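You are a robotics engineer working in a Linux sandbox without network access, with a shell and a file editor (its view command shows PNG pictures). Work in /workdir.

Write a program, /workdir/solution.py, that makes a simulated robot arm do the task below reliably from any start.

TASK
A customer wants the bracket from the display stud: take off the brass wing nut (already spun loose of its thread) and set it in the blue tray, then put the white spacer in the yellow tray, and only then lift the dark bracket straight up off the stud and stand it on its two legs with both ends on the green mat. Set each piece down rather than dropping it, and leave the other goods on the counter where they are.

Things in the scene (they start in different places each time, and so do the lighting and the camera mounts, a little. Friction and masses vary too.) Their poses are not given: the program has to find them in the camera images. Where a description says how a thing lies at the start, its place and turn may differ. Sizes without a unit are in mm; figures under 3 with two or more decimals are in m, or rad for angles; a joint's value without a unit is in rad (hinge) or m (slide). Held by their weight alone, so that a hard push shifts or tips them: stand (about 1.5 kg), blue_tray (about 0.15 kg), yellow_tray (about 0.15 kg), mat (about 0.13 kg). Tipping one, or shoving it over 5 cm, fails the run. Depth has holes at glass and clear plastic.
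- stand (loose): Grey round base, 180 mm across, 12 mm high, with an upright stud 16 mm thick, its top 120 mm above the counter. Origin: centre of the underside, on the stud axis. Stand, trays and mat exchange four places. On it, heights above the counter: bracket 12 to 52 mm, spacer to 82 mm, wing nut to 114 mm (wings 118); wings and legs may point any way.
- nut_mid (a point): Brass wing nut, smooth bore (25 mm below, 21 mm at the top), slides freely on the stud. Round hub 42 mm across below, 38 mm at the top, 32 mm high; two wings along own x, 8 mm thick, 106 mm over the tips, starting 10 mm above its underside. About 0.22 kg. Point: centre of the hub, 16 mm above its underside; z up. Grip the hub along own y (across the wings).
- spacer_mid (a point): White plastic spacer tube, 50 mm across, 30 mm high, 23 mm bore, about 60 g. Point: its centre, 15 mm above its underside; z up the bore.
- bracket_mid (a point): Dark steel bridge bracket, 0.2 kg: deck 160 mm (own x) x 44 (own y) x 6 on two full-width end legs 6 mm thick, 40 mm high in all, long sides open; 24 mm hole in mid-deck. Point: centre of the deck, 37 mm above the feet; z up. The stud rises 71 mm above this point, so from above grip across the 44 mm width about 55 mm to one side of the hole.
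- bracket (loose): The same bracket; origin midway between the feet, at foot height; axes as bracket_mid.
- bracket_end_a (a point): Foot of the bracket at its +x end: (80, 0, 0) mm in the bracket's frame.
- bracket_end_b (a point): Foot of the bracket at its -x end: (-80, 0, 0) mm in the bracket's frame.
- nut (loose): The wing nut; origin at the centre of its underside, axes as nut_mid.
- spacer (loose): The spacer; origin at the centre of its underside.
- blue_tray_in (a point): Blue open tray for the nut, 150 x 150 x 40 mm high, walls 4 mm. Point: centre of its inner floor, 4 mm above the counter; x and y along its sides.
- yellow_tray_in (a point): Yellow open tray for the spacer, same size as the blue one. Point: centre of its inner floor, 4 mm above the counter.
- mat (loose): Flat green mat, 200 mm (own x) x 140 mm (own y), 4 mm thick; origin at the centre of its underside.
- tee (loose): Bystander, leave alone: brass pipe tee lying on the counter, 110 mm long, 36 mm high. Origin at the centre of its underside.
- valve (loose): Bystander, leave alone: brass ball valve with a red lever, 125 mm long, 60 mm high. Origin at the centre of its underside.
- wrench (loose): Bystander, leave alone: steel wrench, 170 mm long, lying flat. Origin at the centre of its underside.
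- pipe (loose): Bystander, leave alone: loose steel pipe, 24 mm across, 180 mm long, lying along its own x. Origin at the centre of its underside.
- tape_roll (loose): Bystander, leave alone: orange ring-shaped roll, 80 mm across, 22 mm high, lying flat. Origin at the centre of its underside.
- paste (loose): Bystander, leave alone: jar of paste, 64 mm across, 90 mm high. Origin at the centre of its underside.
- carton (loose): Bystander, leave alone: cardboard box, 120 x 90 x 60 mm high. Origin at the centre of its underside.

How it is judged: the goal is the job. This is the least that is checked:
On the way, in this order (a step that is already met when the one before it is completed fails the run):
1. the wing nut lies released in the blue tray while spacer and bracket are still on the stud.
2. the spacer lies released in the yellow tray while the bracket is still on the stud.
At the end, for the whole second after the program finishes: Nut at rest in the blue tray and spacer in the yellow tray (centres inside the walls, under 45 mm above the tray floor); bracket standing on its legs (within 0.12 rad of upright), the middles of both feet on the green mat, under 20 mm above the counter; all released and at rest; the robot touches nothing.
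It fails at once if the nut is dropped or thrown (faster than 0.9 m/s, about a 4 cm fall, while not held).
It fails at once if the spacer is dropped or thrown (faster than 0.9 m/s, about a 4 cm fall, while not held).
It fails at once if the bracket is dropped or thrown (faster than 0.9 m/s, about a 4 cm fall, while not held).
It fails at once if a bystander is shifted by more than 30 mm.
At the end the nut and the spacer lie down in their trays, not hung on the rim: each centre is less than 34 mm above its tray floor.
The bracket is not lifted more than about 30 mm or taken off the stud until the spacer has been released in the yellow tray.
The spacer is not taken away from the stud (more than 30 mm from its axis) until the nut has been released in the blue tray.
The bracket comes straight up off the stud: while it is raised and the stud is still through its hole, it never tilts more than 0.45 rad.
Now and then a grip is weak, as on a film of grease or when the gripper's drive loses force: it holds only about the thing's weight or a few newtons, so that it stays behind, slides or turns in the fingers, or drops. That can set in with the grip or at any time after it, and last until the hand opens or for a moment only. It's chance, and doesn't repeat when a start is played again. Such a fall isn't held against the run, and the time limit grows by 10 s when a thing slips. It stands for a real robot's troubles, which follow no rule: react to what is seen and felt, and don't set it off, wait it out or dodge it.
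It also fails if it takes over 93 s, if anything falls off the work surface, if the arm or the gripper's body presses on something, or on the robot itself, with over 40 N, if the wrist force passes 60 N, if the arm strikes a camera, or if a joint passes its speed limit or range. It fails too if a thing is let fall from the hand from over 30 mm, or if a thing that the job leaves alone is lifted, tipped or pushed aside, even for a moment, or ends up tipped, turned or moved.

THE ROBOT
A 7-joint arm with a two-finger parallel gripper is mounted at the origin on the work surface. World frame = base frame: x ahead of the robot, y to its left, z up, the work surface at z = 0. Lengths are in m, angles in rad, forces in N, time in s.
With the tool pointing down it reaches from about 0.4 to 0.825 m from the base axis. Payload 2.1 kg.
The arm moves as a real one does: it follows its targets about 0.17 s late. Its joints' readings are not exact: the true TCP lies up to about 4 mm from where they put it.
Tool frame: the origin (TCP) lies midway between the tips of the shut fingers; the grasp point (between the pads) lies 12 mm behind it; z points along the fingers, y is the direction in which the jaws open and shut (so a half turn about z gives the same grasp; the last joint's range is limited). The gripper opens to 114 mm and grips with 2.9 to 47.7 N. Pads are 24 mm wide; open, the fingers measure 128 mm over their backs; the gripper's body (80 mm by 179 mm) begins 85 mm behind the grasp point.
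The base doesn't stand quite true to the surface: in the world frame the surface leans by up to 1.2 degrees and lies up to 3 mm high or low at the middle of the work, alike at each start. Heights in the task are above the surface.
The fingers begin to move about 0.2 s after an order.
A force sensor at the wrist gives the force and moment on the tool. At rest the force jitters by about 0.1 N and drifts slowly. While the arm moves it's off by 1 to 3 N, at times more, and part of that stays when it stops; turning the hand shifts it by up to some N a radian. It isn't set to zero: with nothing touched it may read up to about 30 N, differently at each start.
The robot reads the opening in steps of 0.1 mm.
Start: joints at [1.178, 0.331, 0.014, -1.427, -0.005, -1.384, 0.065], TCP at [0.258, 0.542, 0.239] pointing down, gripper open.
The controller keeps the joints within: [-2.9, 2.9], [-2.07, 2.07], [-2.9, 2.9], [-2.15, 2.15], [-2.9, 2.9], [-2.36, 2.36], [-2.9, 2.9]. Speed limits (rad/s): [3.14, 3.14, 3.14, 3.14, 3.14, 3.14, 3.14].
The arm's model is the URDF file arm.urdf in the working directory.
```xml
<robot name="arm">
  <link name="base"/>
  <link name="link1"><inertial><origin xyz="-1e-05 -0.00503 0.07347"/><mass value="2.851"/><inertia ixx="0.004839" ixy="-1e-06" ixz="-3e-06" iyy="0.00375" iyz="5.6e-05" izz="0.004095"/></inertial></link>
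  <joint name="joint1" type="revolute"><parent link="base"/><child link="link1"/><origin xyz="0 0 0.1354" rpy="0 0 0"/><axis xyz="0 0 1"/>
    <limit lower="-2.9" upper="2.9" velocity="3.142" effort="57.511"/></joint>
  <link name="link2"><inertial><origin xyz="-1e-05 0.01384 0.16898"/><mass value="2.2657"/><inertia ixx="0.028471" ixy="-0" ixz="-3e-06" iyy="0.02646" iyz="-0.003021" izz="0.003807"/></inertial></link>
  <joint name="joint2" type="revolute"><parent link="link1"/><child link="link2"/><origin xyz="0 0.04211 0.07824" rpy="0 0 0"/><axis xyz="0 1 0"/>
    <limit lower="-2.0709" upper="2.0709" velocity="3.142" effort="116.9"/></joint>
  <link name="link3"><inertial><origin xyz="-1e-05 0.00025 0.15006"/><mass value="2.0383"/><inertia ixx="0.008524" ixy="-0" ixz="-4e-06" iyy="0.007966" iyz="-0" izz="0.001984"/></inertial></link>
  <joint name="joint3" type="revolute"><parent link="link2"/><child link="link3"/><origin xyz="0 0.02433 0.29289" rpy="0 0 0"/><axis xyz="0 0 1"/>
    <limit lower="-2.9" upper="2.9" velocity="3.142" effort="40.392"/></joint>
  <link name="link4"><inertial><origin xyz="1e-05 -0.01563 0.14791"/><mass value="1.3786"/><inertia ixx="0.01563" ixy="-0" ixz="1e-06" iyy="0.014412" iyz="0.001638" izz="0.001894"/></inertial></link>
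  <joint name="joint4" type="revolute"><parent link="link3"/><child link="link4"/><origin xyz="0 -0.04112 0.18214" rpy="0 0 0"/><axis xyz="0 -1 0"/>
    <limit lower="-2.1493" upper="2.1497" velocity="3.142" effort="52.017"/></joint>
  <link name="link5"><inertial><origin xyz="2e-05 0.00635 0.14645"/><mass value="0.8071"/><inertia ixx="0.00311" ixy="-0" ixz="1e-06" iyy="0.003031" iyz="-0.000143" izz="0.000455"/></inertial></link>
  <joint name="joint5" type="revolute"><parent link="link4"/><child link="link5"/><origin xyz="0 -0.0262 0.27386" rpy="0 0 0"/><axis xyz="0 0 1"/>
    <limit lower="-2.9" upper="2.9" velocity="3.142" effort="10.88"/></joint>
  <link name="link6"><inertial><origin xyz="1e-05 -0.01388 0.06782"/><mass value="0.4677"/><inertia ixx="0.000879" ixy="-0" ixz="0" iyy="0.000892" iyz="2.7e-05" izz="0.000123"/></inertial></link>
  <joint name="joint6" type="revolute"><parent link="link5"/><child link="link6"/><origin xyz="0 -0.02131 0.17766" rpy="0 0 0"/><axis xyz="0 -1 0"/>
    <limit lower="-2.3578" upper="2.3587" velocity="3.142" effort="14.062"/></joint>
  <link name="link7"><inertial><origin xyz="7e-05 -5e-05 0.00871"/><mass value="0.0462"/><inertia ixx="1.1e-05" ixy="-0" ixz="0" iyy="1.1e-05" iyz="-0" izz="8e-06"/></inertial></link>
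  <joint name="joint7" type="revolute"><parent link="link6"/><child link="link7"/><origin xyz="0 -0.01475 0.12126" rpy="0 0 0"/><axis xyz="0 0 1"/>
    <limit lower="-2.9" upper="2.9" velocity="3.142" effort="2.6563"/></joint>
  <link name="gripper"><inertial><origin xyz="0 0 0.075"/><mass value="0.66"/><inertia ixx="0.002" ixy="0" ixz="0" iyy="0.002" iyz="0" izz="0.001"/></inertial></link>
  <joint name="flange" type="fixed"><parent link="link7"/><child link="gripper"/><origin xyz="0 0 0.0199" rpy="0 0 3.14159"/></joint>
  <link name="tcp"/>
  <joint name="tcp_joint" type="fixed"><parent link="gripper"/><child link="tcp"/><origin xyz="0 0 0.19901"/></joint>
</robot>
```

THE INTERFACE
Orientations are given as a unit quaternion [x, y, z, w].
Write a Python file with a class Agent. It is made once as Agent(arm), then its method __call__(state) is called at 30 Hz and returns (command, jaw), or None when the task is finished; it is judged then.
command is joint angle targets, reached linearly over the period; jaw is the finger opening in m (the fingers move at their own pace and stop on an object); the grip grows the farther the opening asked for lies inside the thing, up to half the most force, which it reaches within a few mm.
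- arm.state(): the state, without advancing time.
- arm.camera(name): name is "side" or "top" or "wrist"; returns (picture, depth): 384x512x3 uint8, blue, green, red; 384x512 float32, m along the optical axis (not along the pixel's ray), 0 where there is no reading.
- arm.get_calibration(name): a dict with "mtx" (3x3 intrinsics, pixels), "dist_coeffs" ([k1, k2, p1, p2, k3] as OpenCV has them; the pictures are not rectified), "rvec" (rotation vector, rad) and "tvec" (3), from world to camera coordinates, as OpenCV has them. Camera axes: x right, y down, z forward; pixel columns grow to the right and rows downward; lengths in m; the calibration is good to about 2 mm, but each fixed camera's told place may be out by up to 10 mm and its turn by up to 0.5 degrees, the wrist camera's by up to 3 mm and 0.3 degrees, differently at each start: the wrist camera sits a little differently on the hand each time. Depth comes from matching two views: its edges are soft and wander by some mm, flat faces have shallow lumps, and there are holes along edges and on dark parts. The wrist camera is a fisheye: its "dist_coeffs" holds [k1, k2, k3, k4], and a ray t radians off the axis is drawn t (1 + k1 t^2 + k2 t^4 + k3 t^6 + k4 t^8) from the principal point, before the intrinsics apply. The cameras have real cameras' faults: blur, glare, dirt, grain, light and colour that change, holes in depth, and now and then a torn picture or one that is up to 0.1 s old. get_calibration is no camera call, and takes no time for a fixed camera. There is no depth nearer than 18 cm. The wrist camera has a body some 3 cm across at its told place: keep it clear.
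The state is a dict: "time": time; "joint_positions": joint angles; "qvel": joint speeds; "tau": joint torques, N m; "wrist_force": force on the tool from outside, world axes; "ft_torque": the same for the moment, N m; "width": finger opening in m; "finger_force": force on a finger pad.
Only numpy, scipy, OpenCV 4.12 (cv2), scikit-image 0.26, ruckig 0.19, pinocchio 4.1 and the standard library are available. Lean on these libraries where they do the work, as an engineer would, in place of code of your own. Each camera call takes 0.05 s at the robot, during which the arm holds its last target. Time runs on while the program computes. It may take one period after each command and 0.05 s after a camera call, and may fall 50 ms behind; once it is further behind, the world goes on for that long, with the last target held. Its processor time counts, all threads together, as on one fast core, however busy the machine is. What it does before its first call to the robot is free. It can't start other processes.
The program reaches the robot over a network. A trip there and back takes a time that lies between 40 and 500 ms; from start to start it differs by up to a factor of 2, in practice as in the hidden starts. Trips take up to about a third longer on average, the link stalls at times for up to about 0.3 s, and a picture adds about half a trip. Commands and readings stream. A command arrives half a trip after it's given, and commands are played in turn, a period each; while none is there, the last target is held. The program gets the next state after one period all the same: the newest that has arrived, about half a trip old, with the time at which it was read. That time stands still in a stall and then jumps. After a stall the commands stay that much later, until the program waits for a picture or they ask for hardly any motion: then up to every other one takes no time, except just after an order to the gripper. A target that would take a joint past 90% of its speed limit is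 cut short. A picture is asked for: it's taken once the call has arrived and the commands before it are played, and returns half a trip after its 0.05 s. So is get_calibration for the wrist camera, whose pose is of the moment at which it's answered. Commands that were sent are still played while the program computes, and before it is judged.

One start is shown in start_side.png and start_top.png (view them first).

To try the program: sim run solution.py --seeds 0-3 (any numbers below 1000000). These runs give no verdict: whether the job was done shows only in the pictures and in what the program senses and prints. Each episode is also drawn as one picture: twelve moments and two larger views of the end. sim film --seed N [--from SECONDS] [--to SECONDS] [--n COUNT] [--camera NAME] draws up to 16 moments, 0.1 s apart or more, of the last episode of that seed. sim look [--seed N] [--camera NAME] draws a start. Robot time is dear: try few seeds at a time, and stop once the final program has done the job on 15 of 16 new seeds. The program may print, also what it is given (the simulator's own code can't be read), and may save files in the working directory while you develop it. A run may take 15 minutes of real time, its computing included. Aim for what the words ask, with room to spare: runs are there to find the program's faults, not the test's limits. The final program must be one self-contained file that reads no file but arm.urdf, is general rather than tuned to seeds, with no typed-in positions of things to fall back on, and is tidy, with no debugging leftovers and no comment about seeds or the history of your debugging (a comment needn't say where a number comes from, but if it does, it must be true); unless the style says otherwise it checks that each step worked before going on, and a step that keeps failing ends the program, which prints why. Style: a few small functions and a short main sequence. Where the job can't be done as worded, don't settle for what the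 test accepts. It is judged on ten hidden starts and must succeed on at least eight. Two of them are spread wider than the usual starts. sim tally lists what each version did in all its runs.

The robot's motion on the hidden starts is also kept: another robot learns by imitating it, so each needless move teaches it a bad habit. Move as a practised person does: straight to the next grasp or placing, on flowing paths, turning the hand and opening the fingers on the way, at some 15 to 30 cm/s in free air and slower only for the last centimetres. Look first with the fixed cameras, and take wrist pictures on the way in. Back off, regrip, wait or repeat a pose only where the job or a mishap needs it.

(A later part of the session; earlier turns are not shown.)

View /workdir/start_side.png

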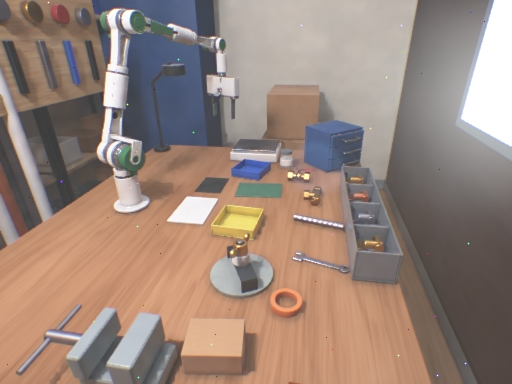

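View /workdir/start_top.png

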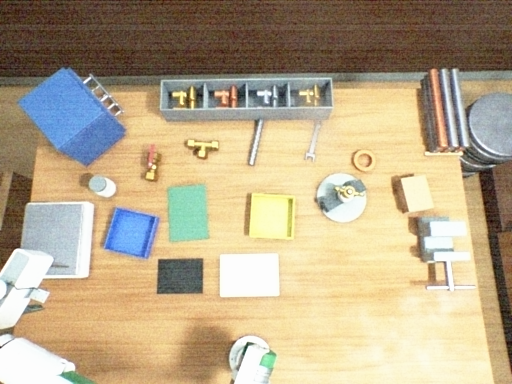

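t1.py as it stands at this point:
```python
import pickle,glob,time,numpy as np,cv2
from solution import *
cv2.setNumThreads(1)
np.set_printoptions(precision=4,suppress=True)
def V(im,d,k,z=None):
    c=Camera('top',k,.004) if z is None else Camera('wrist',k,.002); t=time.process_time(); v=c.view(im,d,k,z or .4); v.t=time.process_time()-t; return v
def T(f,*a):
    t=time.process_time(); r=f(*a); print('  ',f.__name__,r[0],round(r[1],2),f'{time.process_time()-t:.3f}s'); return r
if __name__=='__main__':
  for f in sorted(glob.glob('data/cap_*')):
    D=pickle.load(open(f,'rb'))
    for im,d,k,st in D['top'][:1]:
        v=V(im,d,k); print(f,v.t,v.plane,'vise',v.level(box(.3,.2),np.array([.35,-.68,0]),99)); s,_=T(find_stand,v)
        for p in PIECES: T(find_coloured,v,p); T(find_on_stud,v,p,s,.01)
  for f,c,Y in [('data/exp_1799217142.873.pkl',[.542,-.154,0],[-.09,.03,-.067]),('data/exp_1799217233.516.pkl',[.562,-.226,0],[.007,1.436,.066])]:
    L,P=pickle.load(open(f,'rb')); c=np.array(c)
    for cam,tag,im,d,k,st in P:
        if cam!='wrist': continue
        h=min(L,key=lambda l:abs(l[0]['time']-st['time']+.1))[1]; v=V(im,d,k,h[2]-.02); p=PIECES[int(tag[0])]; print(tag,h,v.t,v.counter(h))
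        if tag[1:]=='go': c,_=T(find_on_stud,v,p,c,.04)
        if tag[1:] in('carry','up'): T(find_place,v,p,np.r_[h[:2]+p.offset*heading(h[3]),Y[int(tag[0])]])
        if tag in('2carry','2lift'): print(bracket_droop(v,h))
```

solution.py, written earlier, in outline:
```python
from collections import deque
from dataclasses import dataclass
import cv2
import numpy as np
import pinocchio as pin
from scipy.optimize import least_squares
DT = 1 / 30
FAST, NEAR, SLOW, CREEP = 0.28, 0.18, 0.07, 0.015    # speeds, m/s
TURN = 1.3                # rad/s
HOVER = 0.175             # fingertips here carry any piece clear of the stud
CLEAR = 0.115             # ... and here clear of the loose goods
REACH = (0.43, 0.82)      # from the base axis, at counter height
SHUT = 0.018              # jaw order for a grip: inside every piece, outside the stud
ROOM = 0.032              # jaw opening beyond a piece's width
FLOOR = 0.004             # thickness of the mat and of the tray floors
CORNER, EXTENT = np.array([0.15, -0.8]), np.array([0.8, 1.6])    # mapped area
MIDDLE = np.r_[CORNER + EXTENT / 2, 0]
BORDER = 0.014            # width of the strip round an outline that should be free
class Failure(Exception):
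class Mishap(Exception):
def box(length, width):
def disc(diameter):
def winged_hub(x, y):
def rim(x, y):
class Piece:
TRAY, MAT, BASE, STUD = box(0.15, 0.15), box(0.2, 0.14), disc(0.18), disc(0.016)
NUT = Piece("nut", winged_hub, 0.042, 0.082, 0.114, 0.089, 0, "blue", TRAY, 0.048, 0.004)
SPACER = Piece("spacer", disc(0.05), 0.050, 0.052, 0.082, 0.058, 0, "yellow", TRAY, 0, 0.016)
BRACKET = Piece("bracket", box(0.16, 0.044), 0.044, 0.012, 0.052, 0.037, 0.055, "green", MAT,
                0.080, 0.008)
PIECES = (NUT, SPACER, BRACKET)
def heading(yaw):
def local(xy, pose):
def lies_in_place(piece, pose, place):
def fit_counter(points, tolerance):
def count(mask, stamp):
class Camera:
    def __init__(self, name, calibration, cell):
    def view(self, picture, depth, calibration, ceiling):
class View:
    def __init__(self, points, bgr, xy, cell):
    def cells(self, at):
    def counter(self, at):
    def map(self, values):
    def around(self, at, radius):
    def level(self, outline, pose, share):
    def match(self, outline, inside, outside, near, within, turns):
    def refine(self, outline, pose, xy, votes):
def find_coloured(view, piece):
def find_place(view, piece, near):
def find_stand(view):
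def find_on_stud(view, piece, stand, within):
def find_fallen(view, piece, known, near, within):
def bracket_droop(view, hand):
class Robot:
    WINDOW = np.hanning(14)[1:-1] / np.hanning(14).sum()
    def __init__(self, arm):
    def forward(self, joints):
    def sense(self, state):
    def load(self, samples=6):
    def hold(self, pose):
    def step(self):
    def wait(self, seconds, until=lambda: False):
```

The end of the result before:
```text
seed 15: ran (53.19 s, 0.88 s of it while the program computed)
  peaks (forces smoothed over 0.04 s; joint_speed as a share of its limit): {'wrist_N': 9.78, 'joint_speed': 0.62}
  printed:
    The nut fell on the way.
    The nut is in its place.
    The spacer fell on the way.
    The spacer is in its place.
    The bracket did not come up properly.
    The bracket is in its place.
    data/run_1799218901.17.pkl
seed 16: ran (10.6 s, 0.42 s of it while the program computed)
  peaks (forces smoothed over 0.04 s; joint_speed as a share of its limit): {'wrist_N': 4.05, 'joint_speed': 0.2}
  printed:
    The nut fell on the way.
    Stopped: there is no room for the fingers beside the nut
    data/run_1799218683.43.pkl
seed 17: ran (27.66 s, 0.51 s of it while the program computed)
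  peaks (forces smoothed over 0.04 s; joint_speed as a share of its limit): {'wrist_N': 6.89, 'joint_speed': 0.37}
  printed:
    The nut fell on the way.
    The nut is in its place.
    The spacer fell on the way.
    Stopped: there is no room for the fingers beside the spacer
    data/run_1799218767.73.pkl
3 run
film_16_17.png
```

```bash
cd /workdir; python3 pl.py data/run_1799218683.43.pkl; cp m2.png a.png; python3 pl.py data/run_1799218767.73.pkl; cp m2.png b.png;  python3 pl.py data/run_1799218901.17.pkl; python3 -c "
import cv2,numpy as np
cv2.imwrite('a.png',np.vstack([cv2.imread('a.png'),cv2.imread('b.png')]))"
```

View /workdir/a.png

View /workdir/m.png

View /workdir/m2.png

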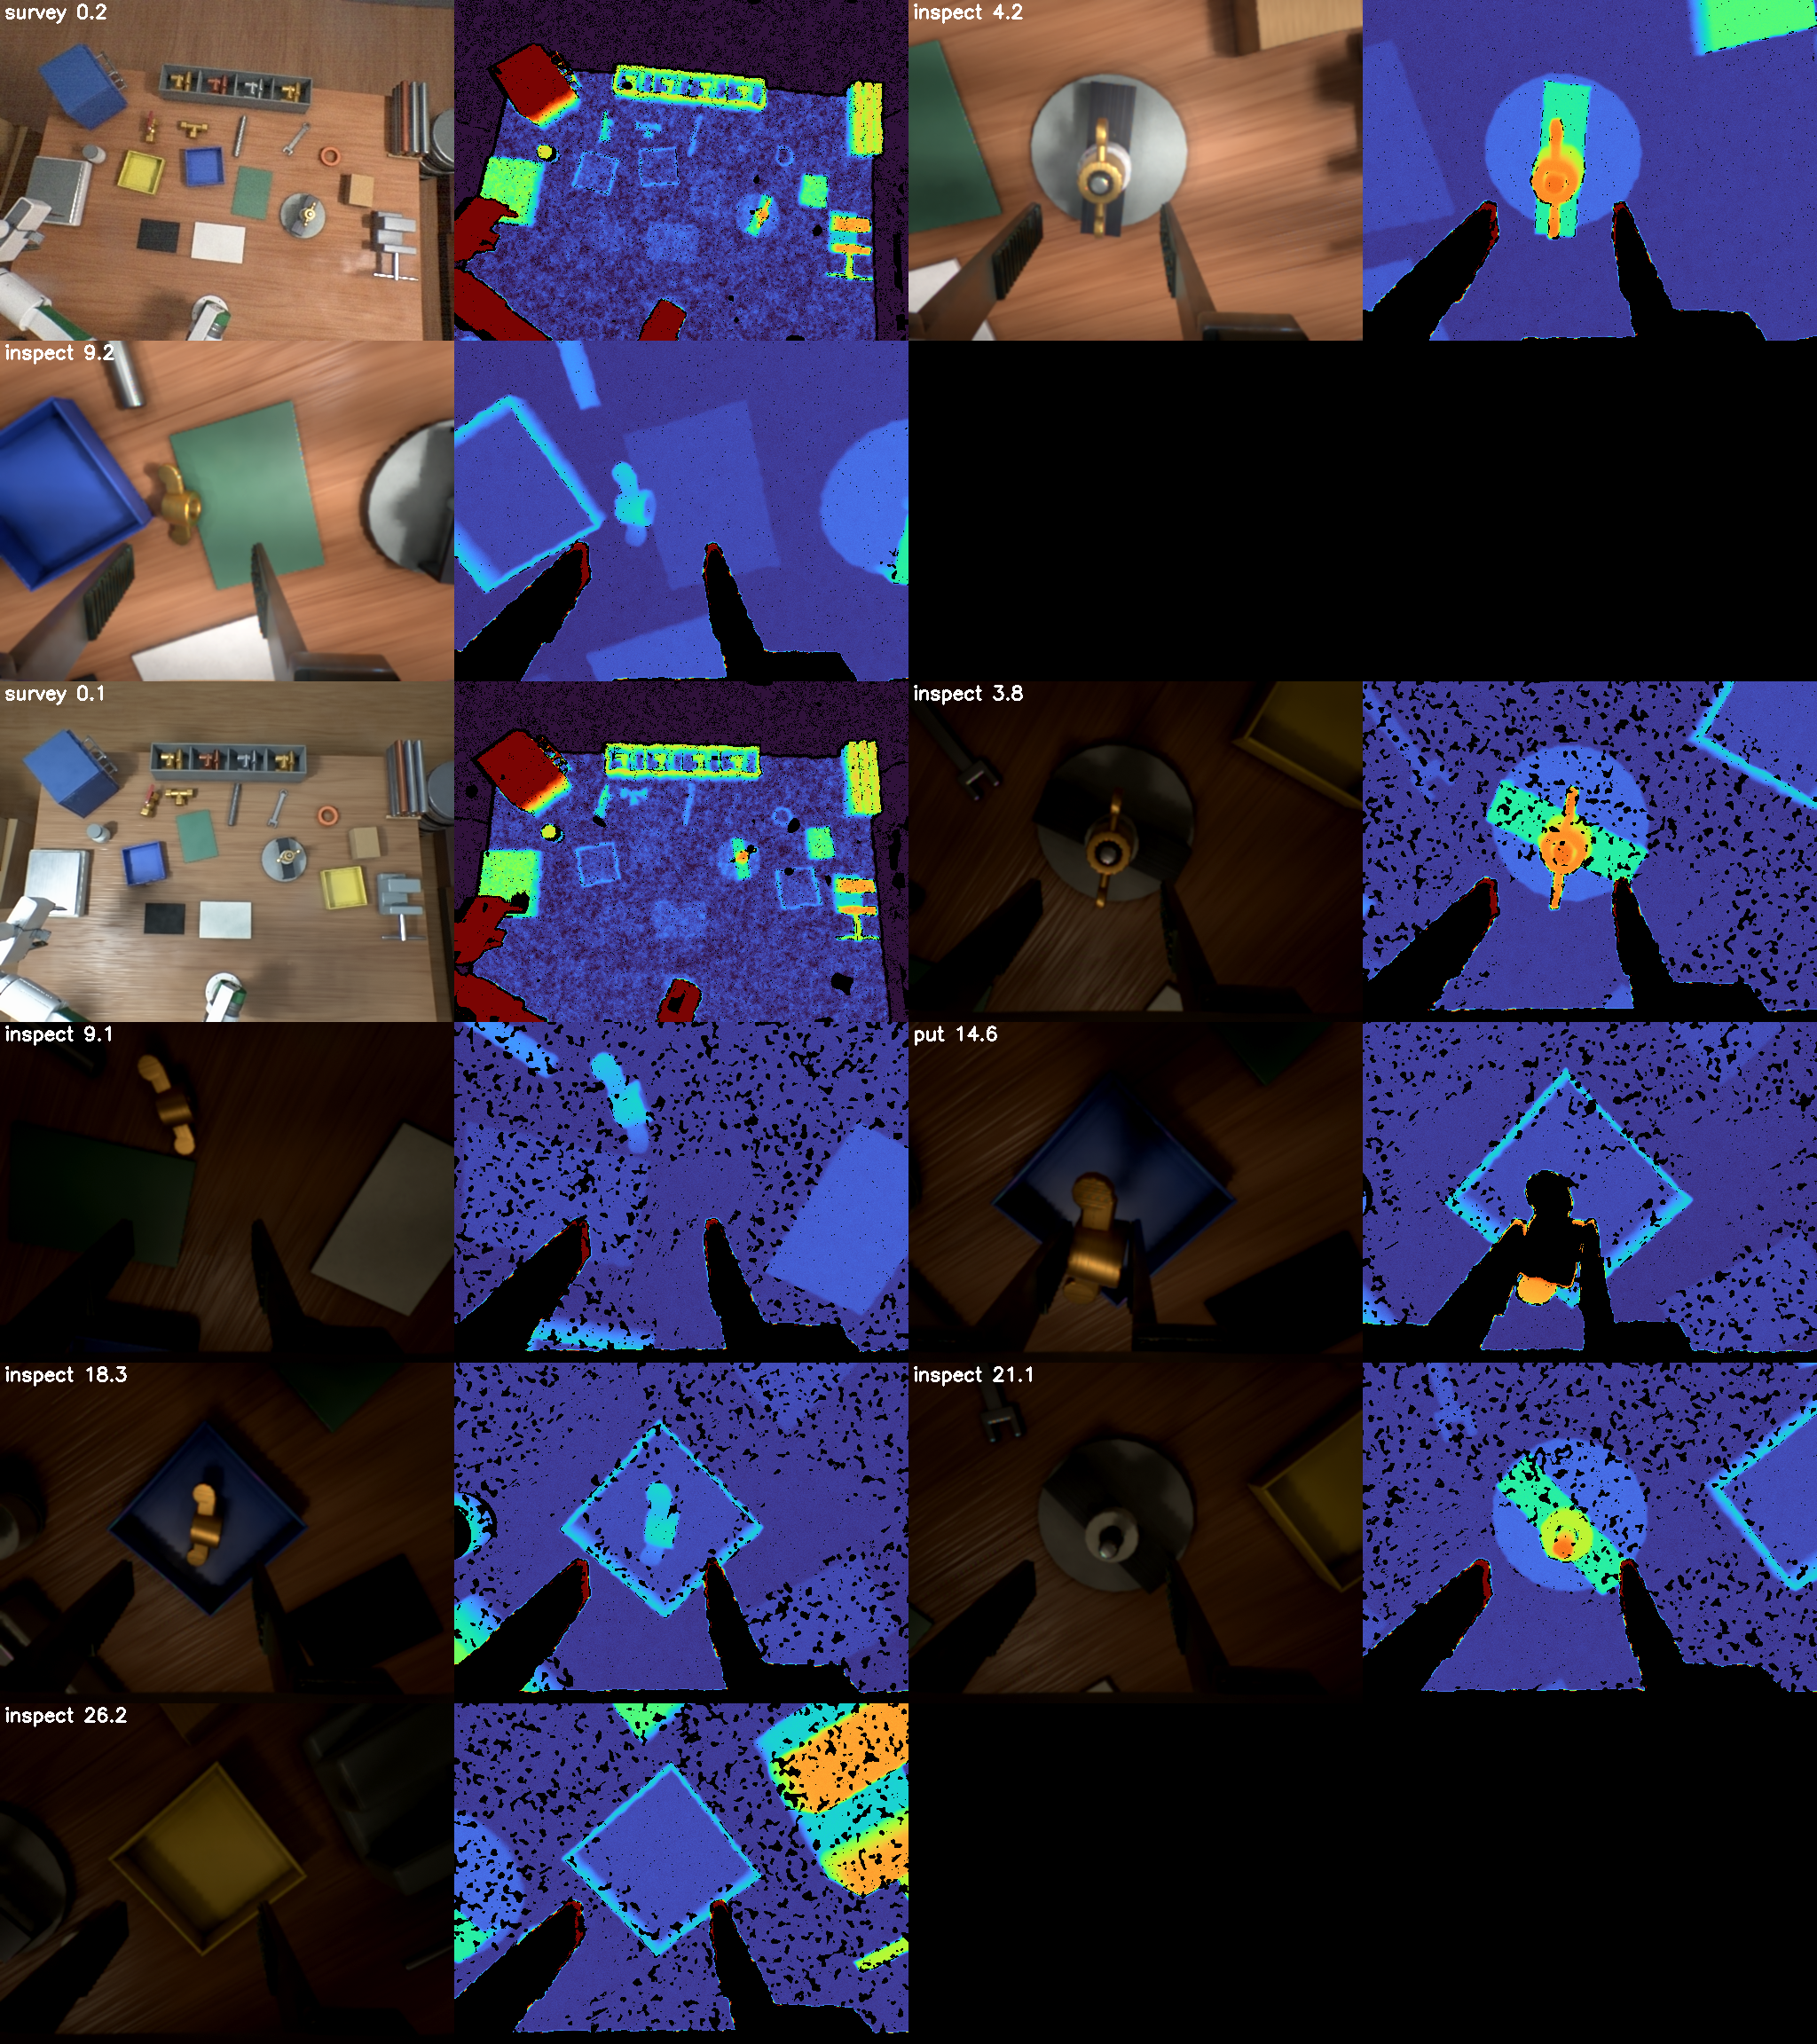

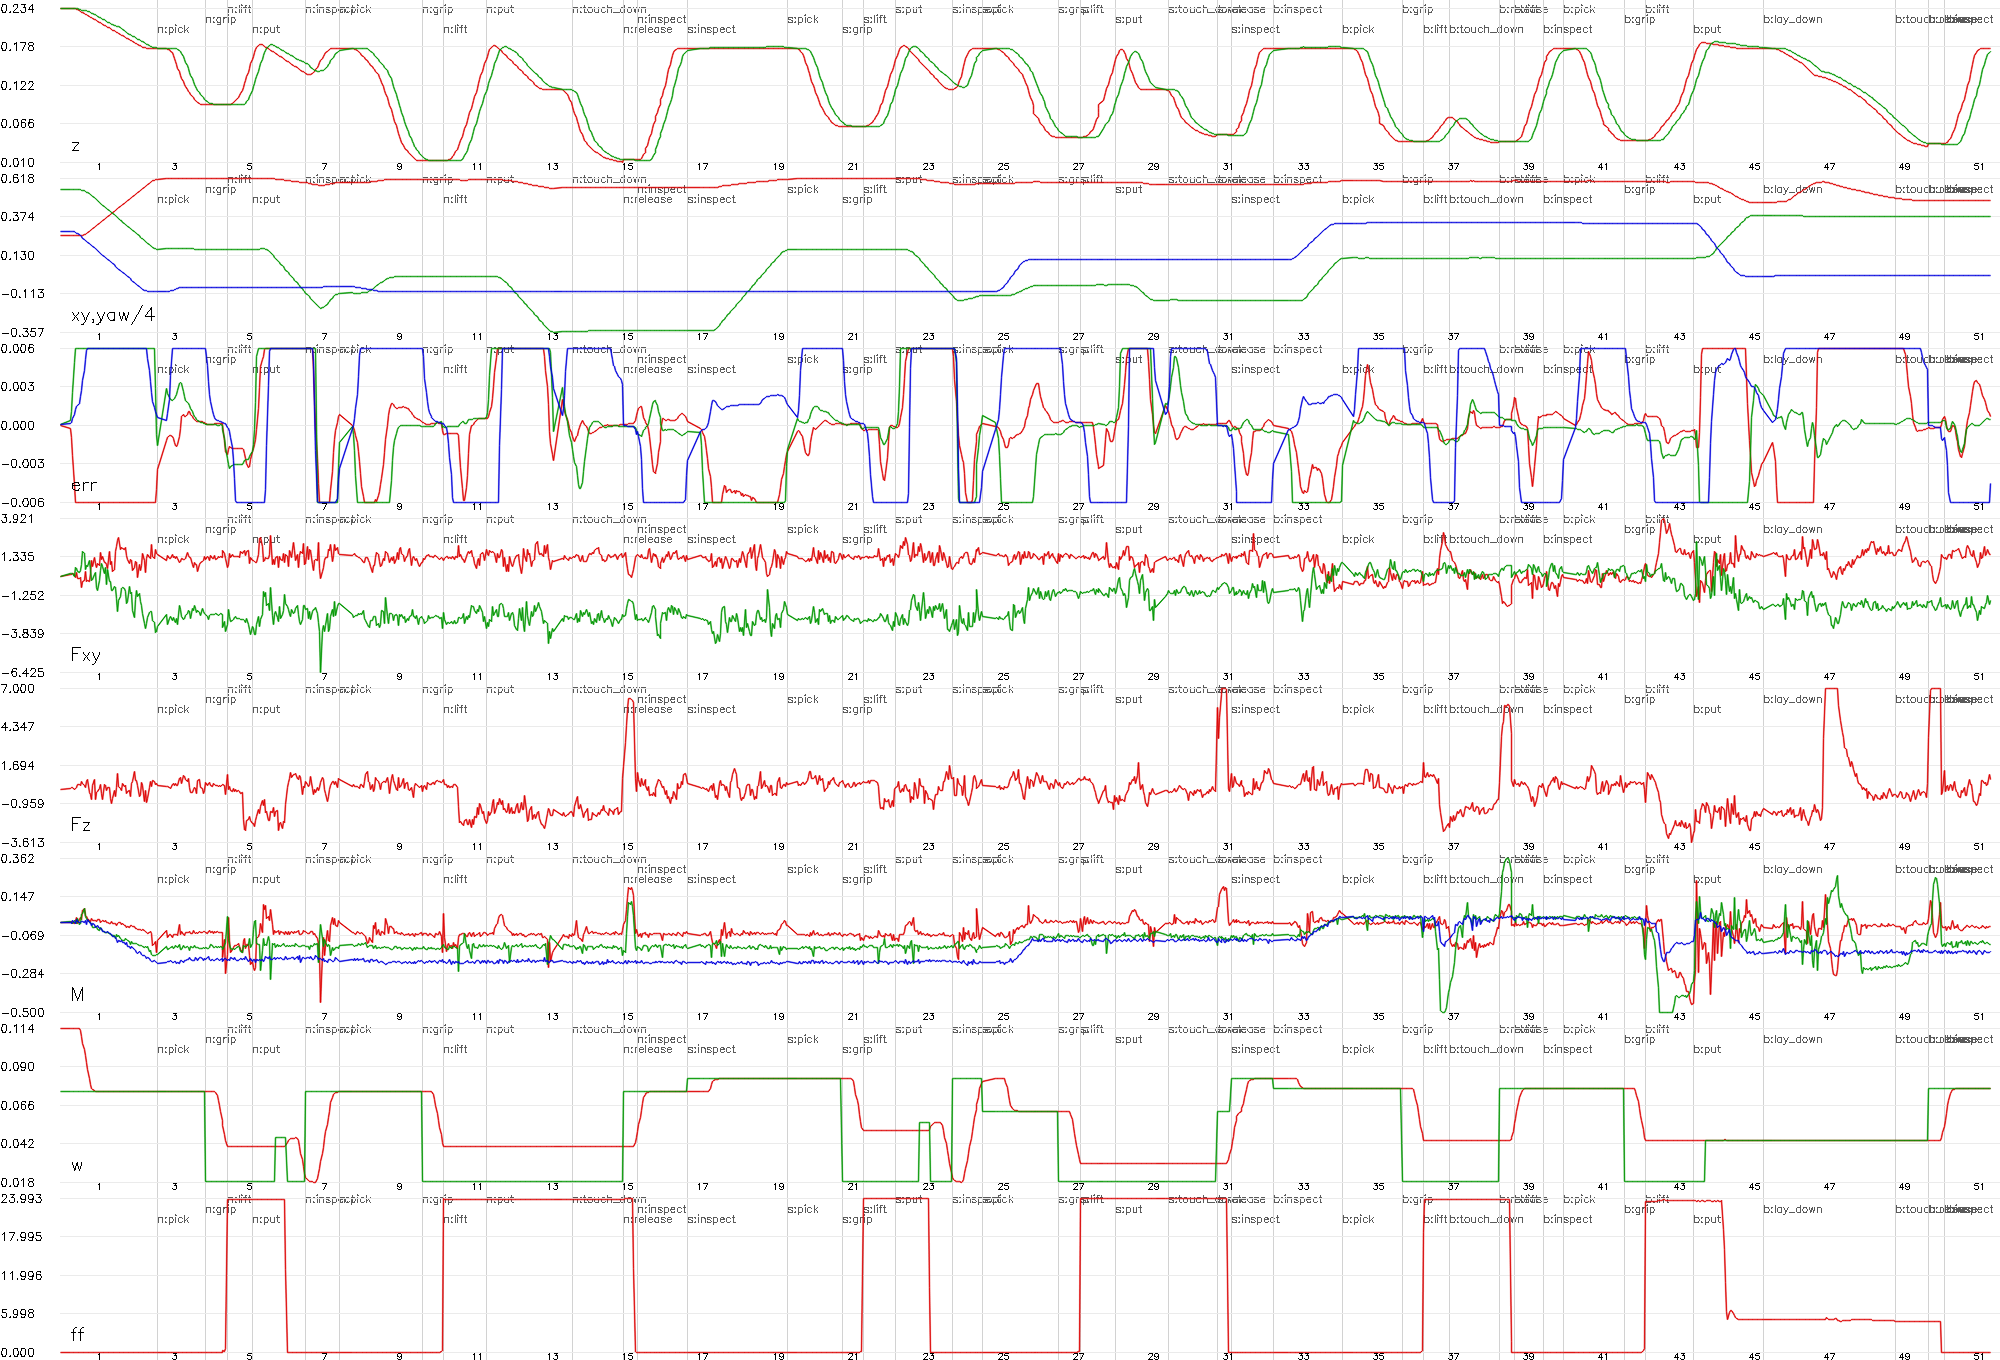

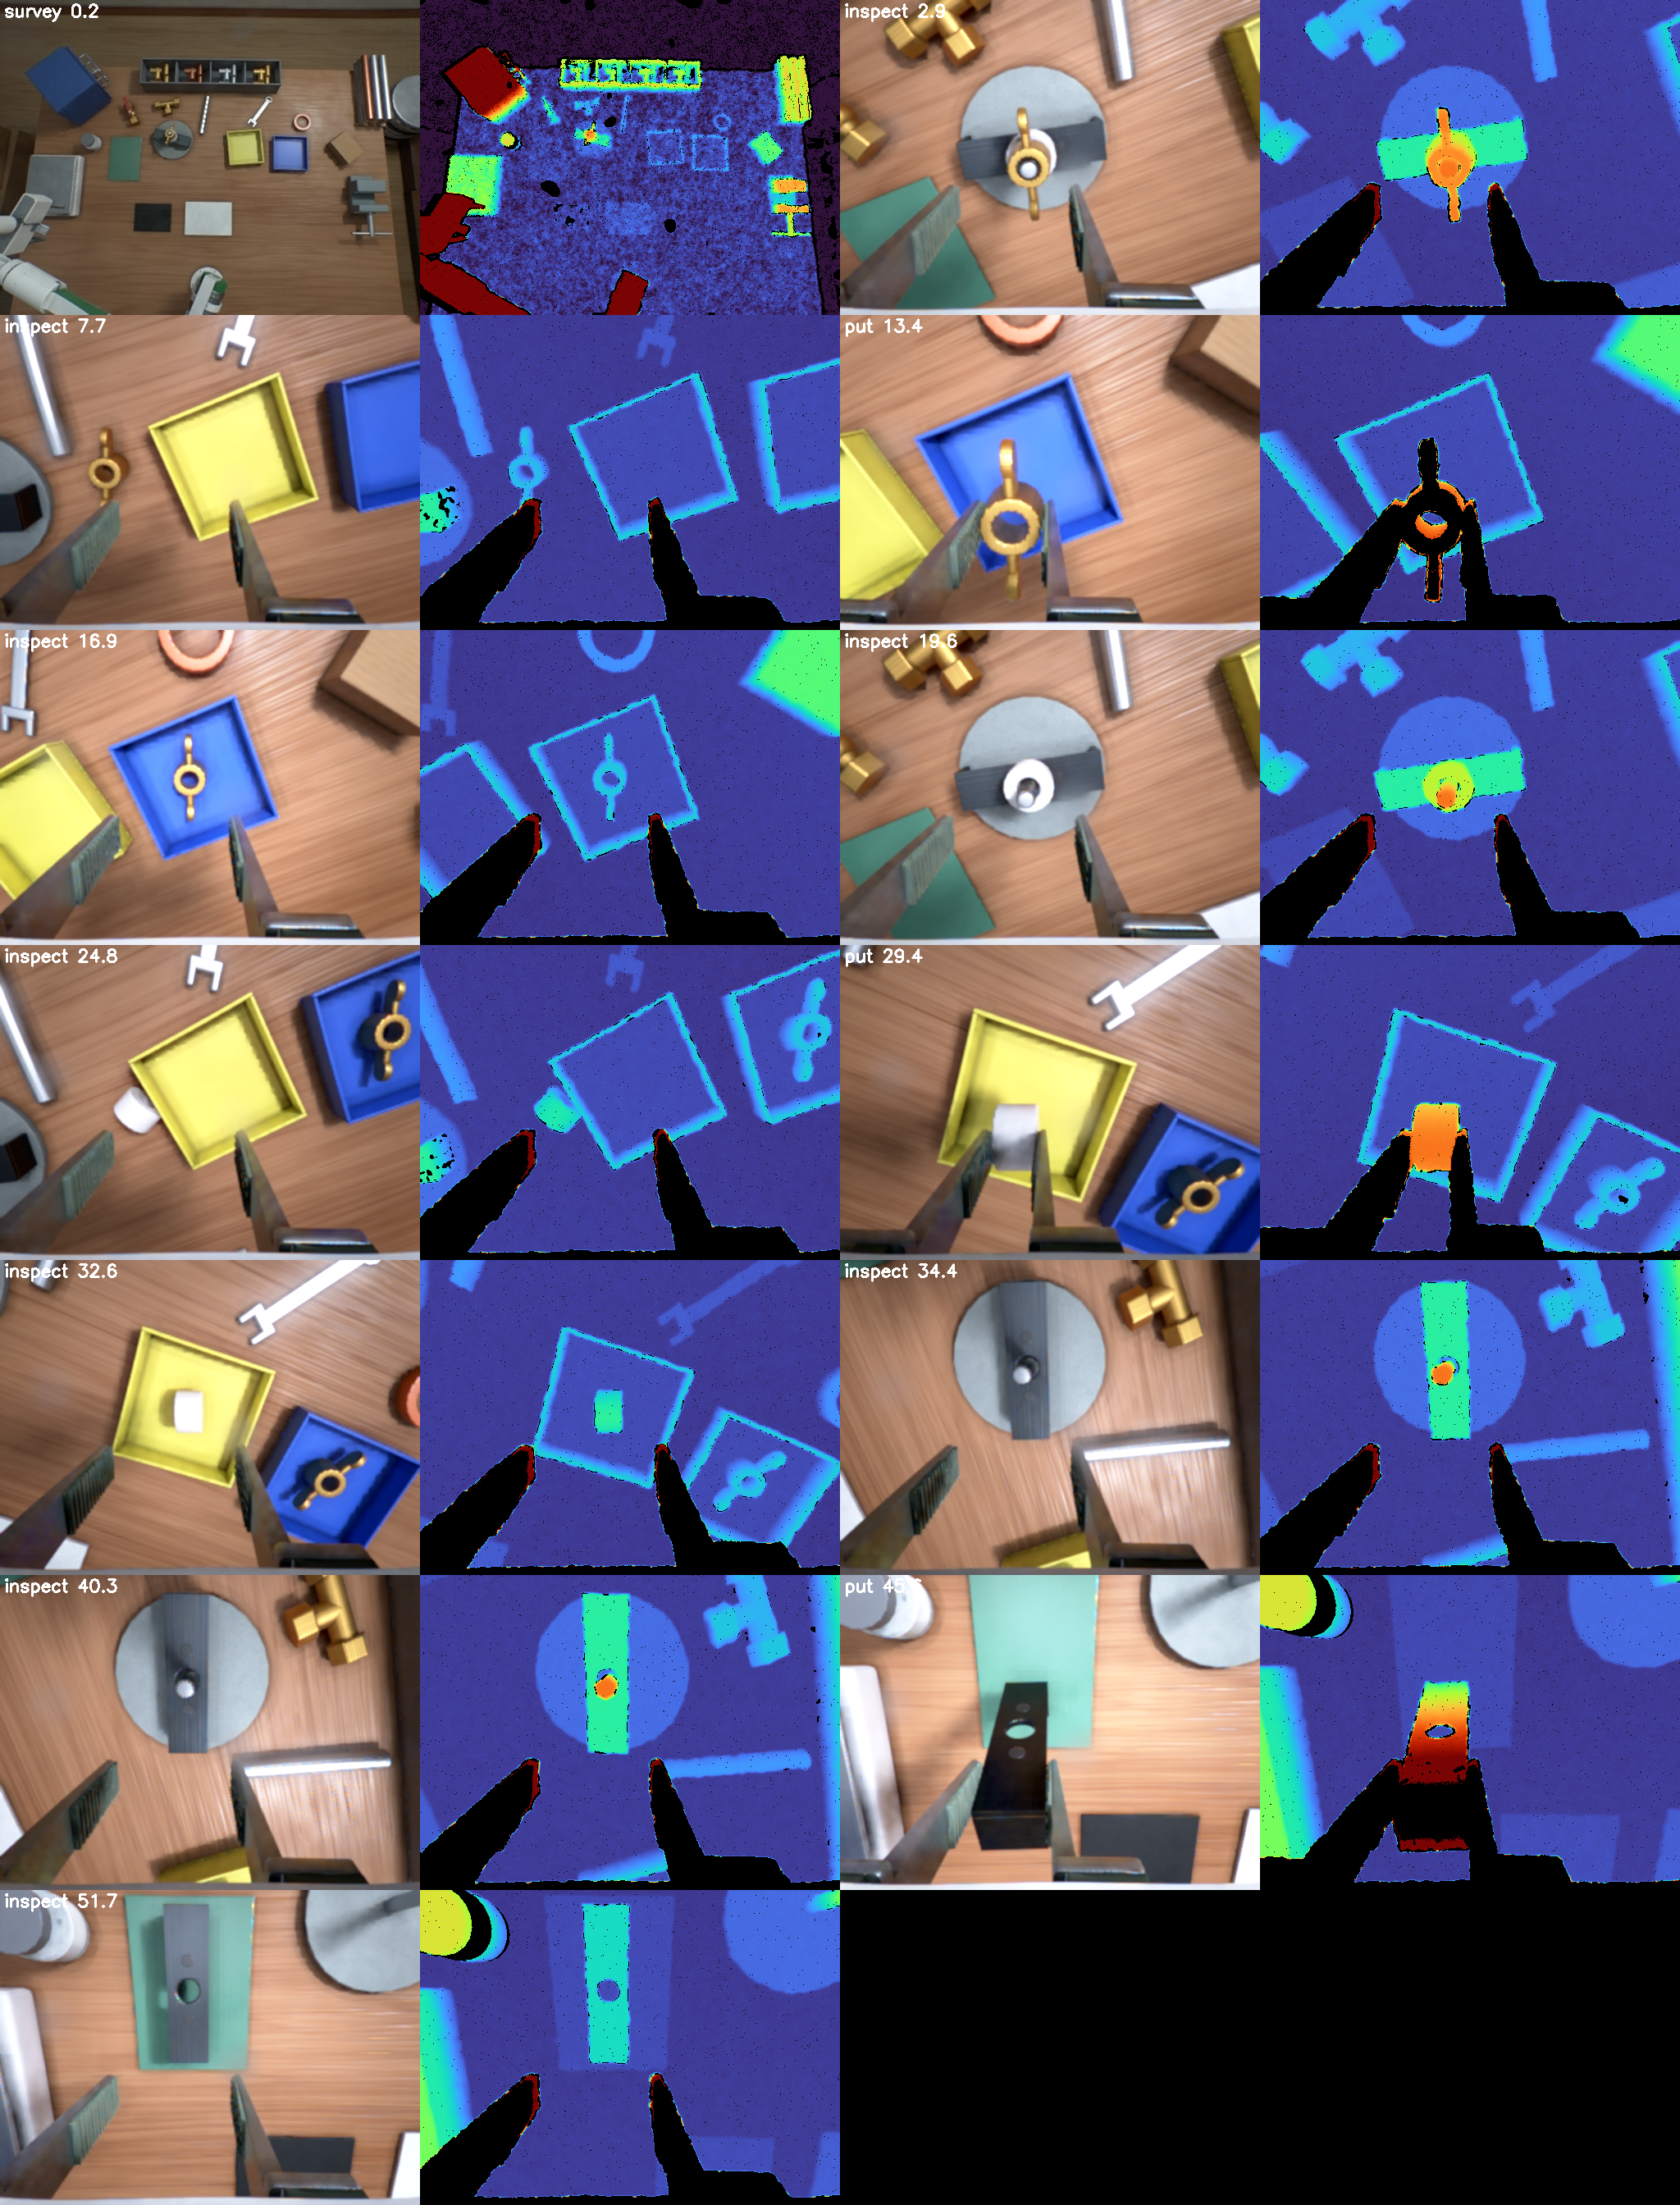

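```bash
cd /workdir; cat > t4.py <<'E'
import pickle,glob,numpy as np,sys
from solution import heading
np.set_printoptions(precision=3,suppress=True,linewidth=200)
for f in sys.argv[1:]:
    L,P=pickle.load(open(f,'rb')); T=[l[3] for l in L]; FT=np.array([np.r_[l[0]['wrist_force'],l[0]['ft_torque']] for l in L])
    for i in range(1,len(L)):
        if T[i][2:]=='lift' and T[i-1]!=T[i]:
            j=i-1
            while T[j-1]==T[i-1]: j-=1
            u=np.median(FT[j+9:j+13],0); a=heading(L[i][1][3]); b=heading(L[i][1][3]+np.pi/2)
            print(f[-10:],T[i],'defl along jaw',np.array([(L[k][4][:2]-L[k][1][:2])@b*1e3 for k in (i-4,i,i+2,i+4,i+6)]),'F',np.array([(FT[k]-u)[:2]@b for k in (i,i+4,i+6)]))
            if T[i][0]=='b':
                o=[]
                for k in range(i,i+45):
                    dz=L[k][4][2]-L[i][4][2]; c=np.median(FT[k-6:k+1],0)-u
                    if .01<dz<.05 and T[k]==T[i]: o.append([dz,c[3:5]@b,c[3:5]@b+.187*(c[:2]@a),c[2],c[:2]@b])
                print(np.array(o)[::2].T)
E
python3 t4.py data/run_17992184*.pkl data/run_17992185*.pkl data/run_1799218901.17.pkl; sim film --seed 17 --from 24 --to 27 --n 8 --camera top
```

```text
477.81.pkl n:lift defl along jaw [-0.125  1.806  1.803  1.81   1.813] F [0.205 0.072 0.167]
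477.81.pkl s:lift defl along jaw [0.131 0.281 0.278 0.273 0.269] F [-0.019 -0.058  0.044]
477.81.pkl b:lift defl along jaw [ 0.103 -0.565 -0.562 -0.582 -0.579] F [ 0.576  0.048 -0.105]
[[ 0.012  0.017  0.022  0.027  0.032  0.037  0.042  0.048]
 [ 0.082  0.103  0.103  0.106  0.11   0.116  0.115  0.115]
 [ 0.101  0.107  0.096  0.097  0.097  0.1    0.098  0.116]
 [-2.438 -2.406 -2.028 -2.    -1.987 -1.992 -2.211 -2.438]
 [ 0.123  0.06   0.036  0.066  0.114  0.167  0.164 -0.101]]
489.09.pkl n:lift defl along jaw [-0.115  0.805  0.8    0.817  0.813] F [ 0.037 -0.021 -0.078]
489.09.pkl s:lift defl along jaw [ 0.139 -0.2   -0.202 -0.192 -0.194] F [0.121 0.075 0.045]
489.09.pkl b:lift defl along jaw [ 0.046 -0.093 -0.113 -0.116 -0.121] F [ 0.219 -0.148 -0.091]
[[ 0.012  0.017  0.022  0.027  0.032  0.037  0.043  0.049]
 [ 0.075  0.092  0.102  0.107  0.114  0.114  0.125  0.134]
 [ 0.097  0.1    0.102  0.164  0.184  0.181  0.132  0.126]
 [-2.488 -2.657 -2.732 -2.732 -2.732 -2.539 -2.539 -2.539]
 [-0.259 -0.034  0.087  0.054 -0.045 -0.005 -0.053 -0.017]]
500.94.pkl n:lift defl along jaw [0.024 0.136 0.224 0.219 0.206] F [0.617 0.491 0.423]
500.94.pkl s:lift defl along jaw [ 0.035 -0.038 -0.037 -0.041 -0.038] F [-0.061  0.125  0.001]
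500.94.pkl b:lift defl along jaw [ 0.072 -0.152 -0.157 -0.161 -0.172] F [ 0.258 -0.228 -0.238]
[[ 0.011  0.016  0.022  0.027  0.031  0.036  0.041  0.047]
 [ 0.038  0.067  0.082  0.087  0.087  0.092  0.092  0.096]
 [ 0.065  0.105  0.105  0.052  0.063  0.059  0.072  0.07 ]
 [-1.845 -2.025 -1.993 -1.981 -1.884 -1.796 -1.796 -1.926]
 [-0.037 -0.255 -0.202 -0.152 -0.061 -0.106 -0.138 -0.134]]
504.18.pkl n:lift defl along jaw [-0.249  0.928  0.933  0.941  0.933] F [0.659 0.328 0.347]
504.18.pkl s:lift defl along jaw [-0.081  0.026  0.016  0.009  0.013] F [0.04  0.128 0.181]
504.18.pkl b:lift defl along jaw [ 0.102 -0.417 -0.411 -0.412 -0.416] F [0.055 0.03  0.114]
[[ 0.013  0.018  0.023  0.028  0.033  0.038  0.043  0.049]
 [ 0.064  0.069  0.069  0.074  0.076  0.079  0.076  0.082]
 [ 0.173  0.176  0.127  0.094  0.081  0.065  0.077  0.069]
 [-2.154 -2.359 -2.115 -2.11  -1.919 -1.885 -1.885 -2.255]
 [ 0.007 -0.077 -0.051 -0.031  0.028  0.138  0.129  0.17 ]]
901.17.pkl n:lift defl along jaw [ 0.031 -3.197 -3.751 -3.511 -3.465] F [-0.82  -0.32  -0.165]
901.17.pkl n:lift defl along jaw [ 0.246 -0.415 -0.431 -0.415 -0.409] F [ 0.151 -0.425 -0.361]
901.17.pkl s:lift defl along jaw [ 0.068 -0.389 -0.362 -0.358 -0.364] F [-0.111  0.03  -0.05 ]
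901.17.pkl s:lift defl along jaw [-0.114 -0.198 -0.128 -0.127 -0.135] F [-0.008 -0.099 -0.095]
901.17.pkl b:lift defl along jaw [-0.14  -0.29  -0.168 -0.175 -0.175] F [0.119 0.061 0.097]
[[ 0.01 ]
 [-0.125]
 [-0.   ]
 [-2.895]
 [-2.401]]
901.17.pkl b:lift defl along jaw [-0.291 -2.008 -1.328 -0.344 -0.085] F [-0.255  0.03  -0.147]
[[ 0.013  0.024  0.035  0.047]
 [-0.007 -0.002 -0.004 -0.009]
 [ 0.038  0.061  0.043  0.047]
 [-0.791 -1.276 -1.276 -1.059]
 [ 0.073  0.231  0.075 -0.126]]
901.17.pkl b:lift defl along jaw [-0.124 -1.02  -0.958 -0.95  -0.953] F [-1.384 -0.444 -0.522]
[[ 0.012  0.017  0.022  0.027  0.032  0.037  0.042  0.049]
 [-0.003  0.092  0.102  0.127  0.16   0.162  0.186  0.193]
 [ 0.108  0.164  0.163  0.161  0.083  0.082  0.082  0.077]
 [-2.856 -3.502 -3.502 -3.2   -2.95  -2.892 -2.95  -2.949]
 [-3.924 -3.609 -3.251 -3.037 -2.403 -2.342 -2.375 -2.135]]
picture: /workdir/pics/part_0_17.png
```

```bash
cd /workdir; cat > t5.py <<'E'
from t1 import *
import sys
for f in sorted(glob.glob('data/run_*')):
    L,P=pickle.load(open(f,'rb')); o=[]
    for cam,tag,im,d,k,st in P:
        if cam!='wrist' or tag!='inspect': continue
        l=min(L,key=lambda l:abs(l[0]['time']-st['time']+.15)); v=V(im,d,k,1.)
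        m=pin.buildModelFromUrdf('arm.urdf');dd=m.createData();pin.framesForwardKinematics(m,dd,st['joint_positions']);Tt=dd.oMf[m.getFrameId('tcp')]
        p=(v.points-Tt.translation)@Tt.rotation; w=st['width']/2
        s=(abs(p[:,0])<.02)&(abs(p[:,2]+.006)<.012)&(abs(abs(p[:,1])-w)<.015)
        a,b=p[s&(p[:,1]>0)],p[s&(p[:,1]<0)]
        o.append(f"{(np.median(a[:,1])+np.median(b[:,1]))*500:.1f}({(np.median(a[:,1])-np.median(b[:,1]))*500-w*1e3:.1f},n{min(len(a),len(b))})")
    print(f,*o)
E
python3 t5.py
```

View /workdir/pics/part_0_17.png

```text
data/run_1799218477.81.pkl 1.5(1.2,n110) 1.3(1.0,n150) 1.6(1.1,n116) 1.6(1.2,n130)
data/run_1799218489.09.pkl 1.9(2.3,n65) 1.2(1.7,n64) 1.0(1.4,n68) 0.4(0.7,n70)
data/run_1799218500.94.pkl 2.0(1.2,n119) 1.9(1.3,n126) 1.7(0.9,n107) 2.0(1.2,n125)
data/run_1799218504.18.pkl 2.7(1.0,n80) 2.3(0.6,n86) 2.5(1.1,n72) 2.5(0.8,n67)
data/run_1799218597.21.pkl -1.4(1.7,n59)
data/run_1799218601.34.pkl 1.0(1.4,n66)
data/run_1799218605.37.pkl 0.5(1.2,n88)
data/run_1799218683.43.pkl 0.7(1.4,n89) 0.6(1.2,n92)
data/run_1799218767.73.pkl 0.2(0.9,n41) 0.4(1.1,n63) 0.1(0.7,n55) 1.0(1.9,n77) 0.7(1.1,n90)
data/run_1799218901.17.pkl -2.2(1.2,n67) -1.4(1.9,n80) -1.9(1.4,n72) -1.6(1.4,n75) -1.9(1.0,n69) -1.7(1.4,n87) -1.5(1.6,n82) -1.4(1.9,n84) -1.6(1.5,n88)
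```

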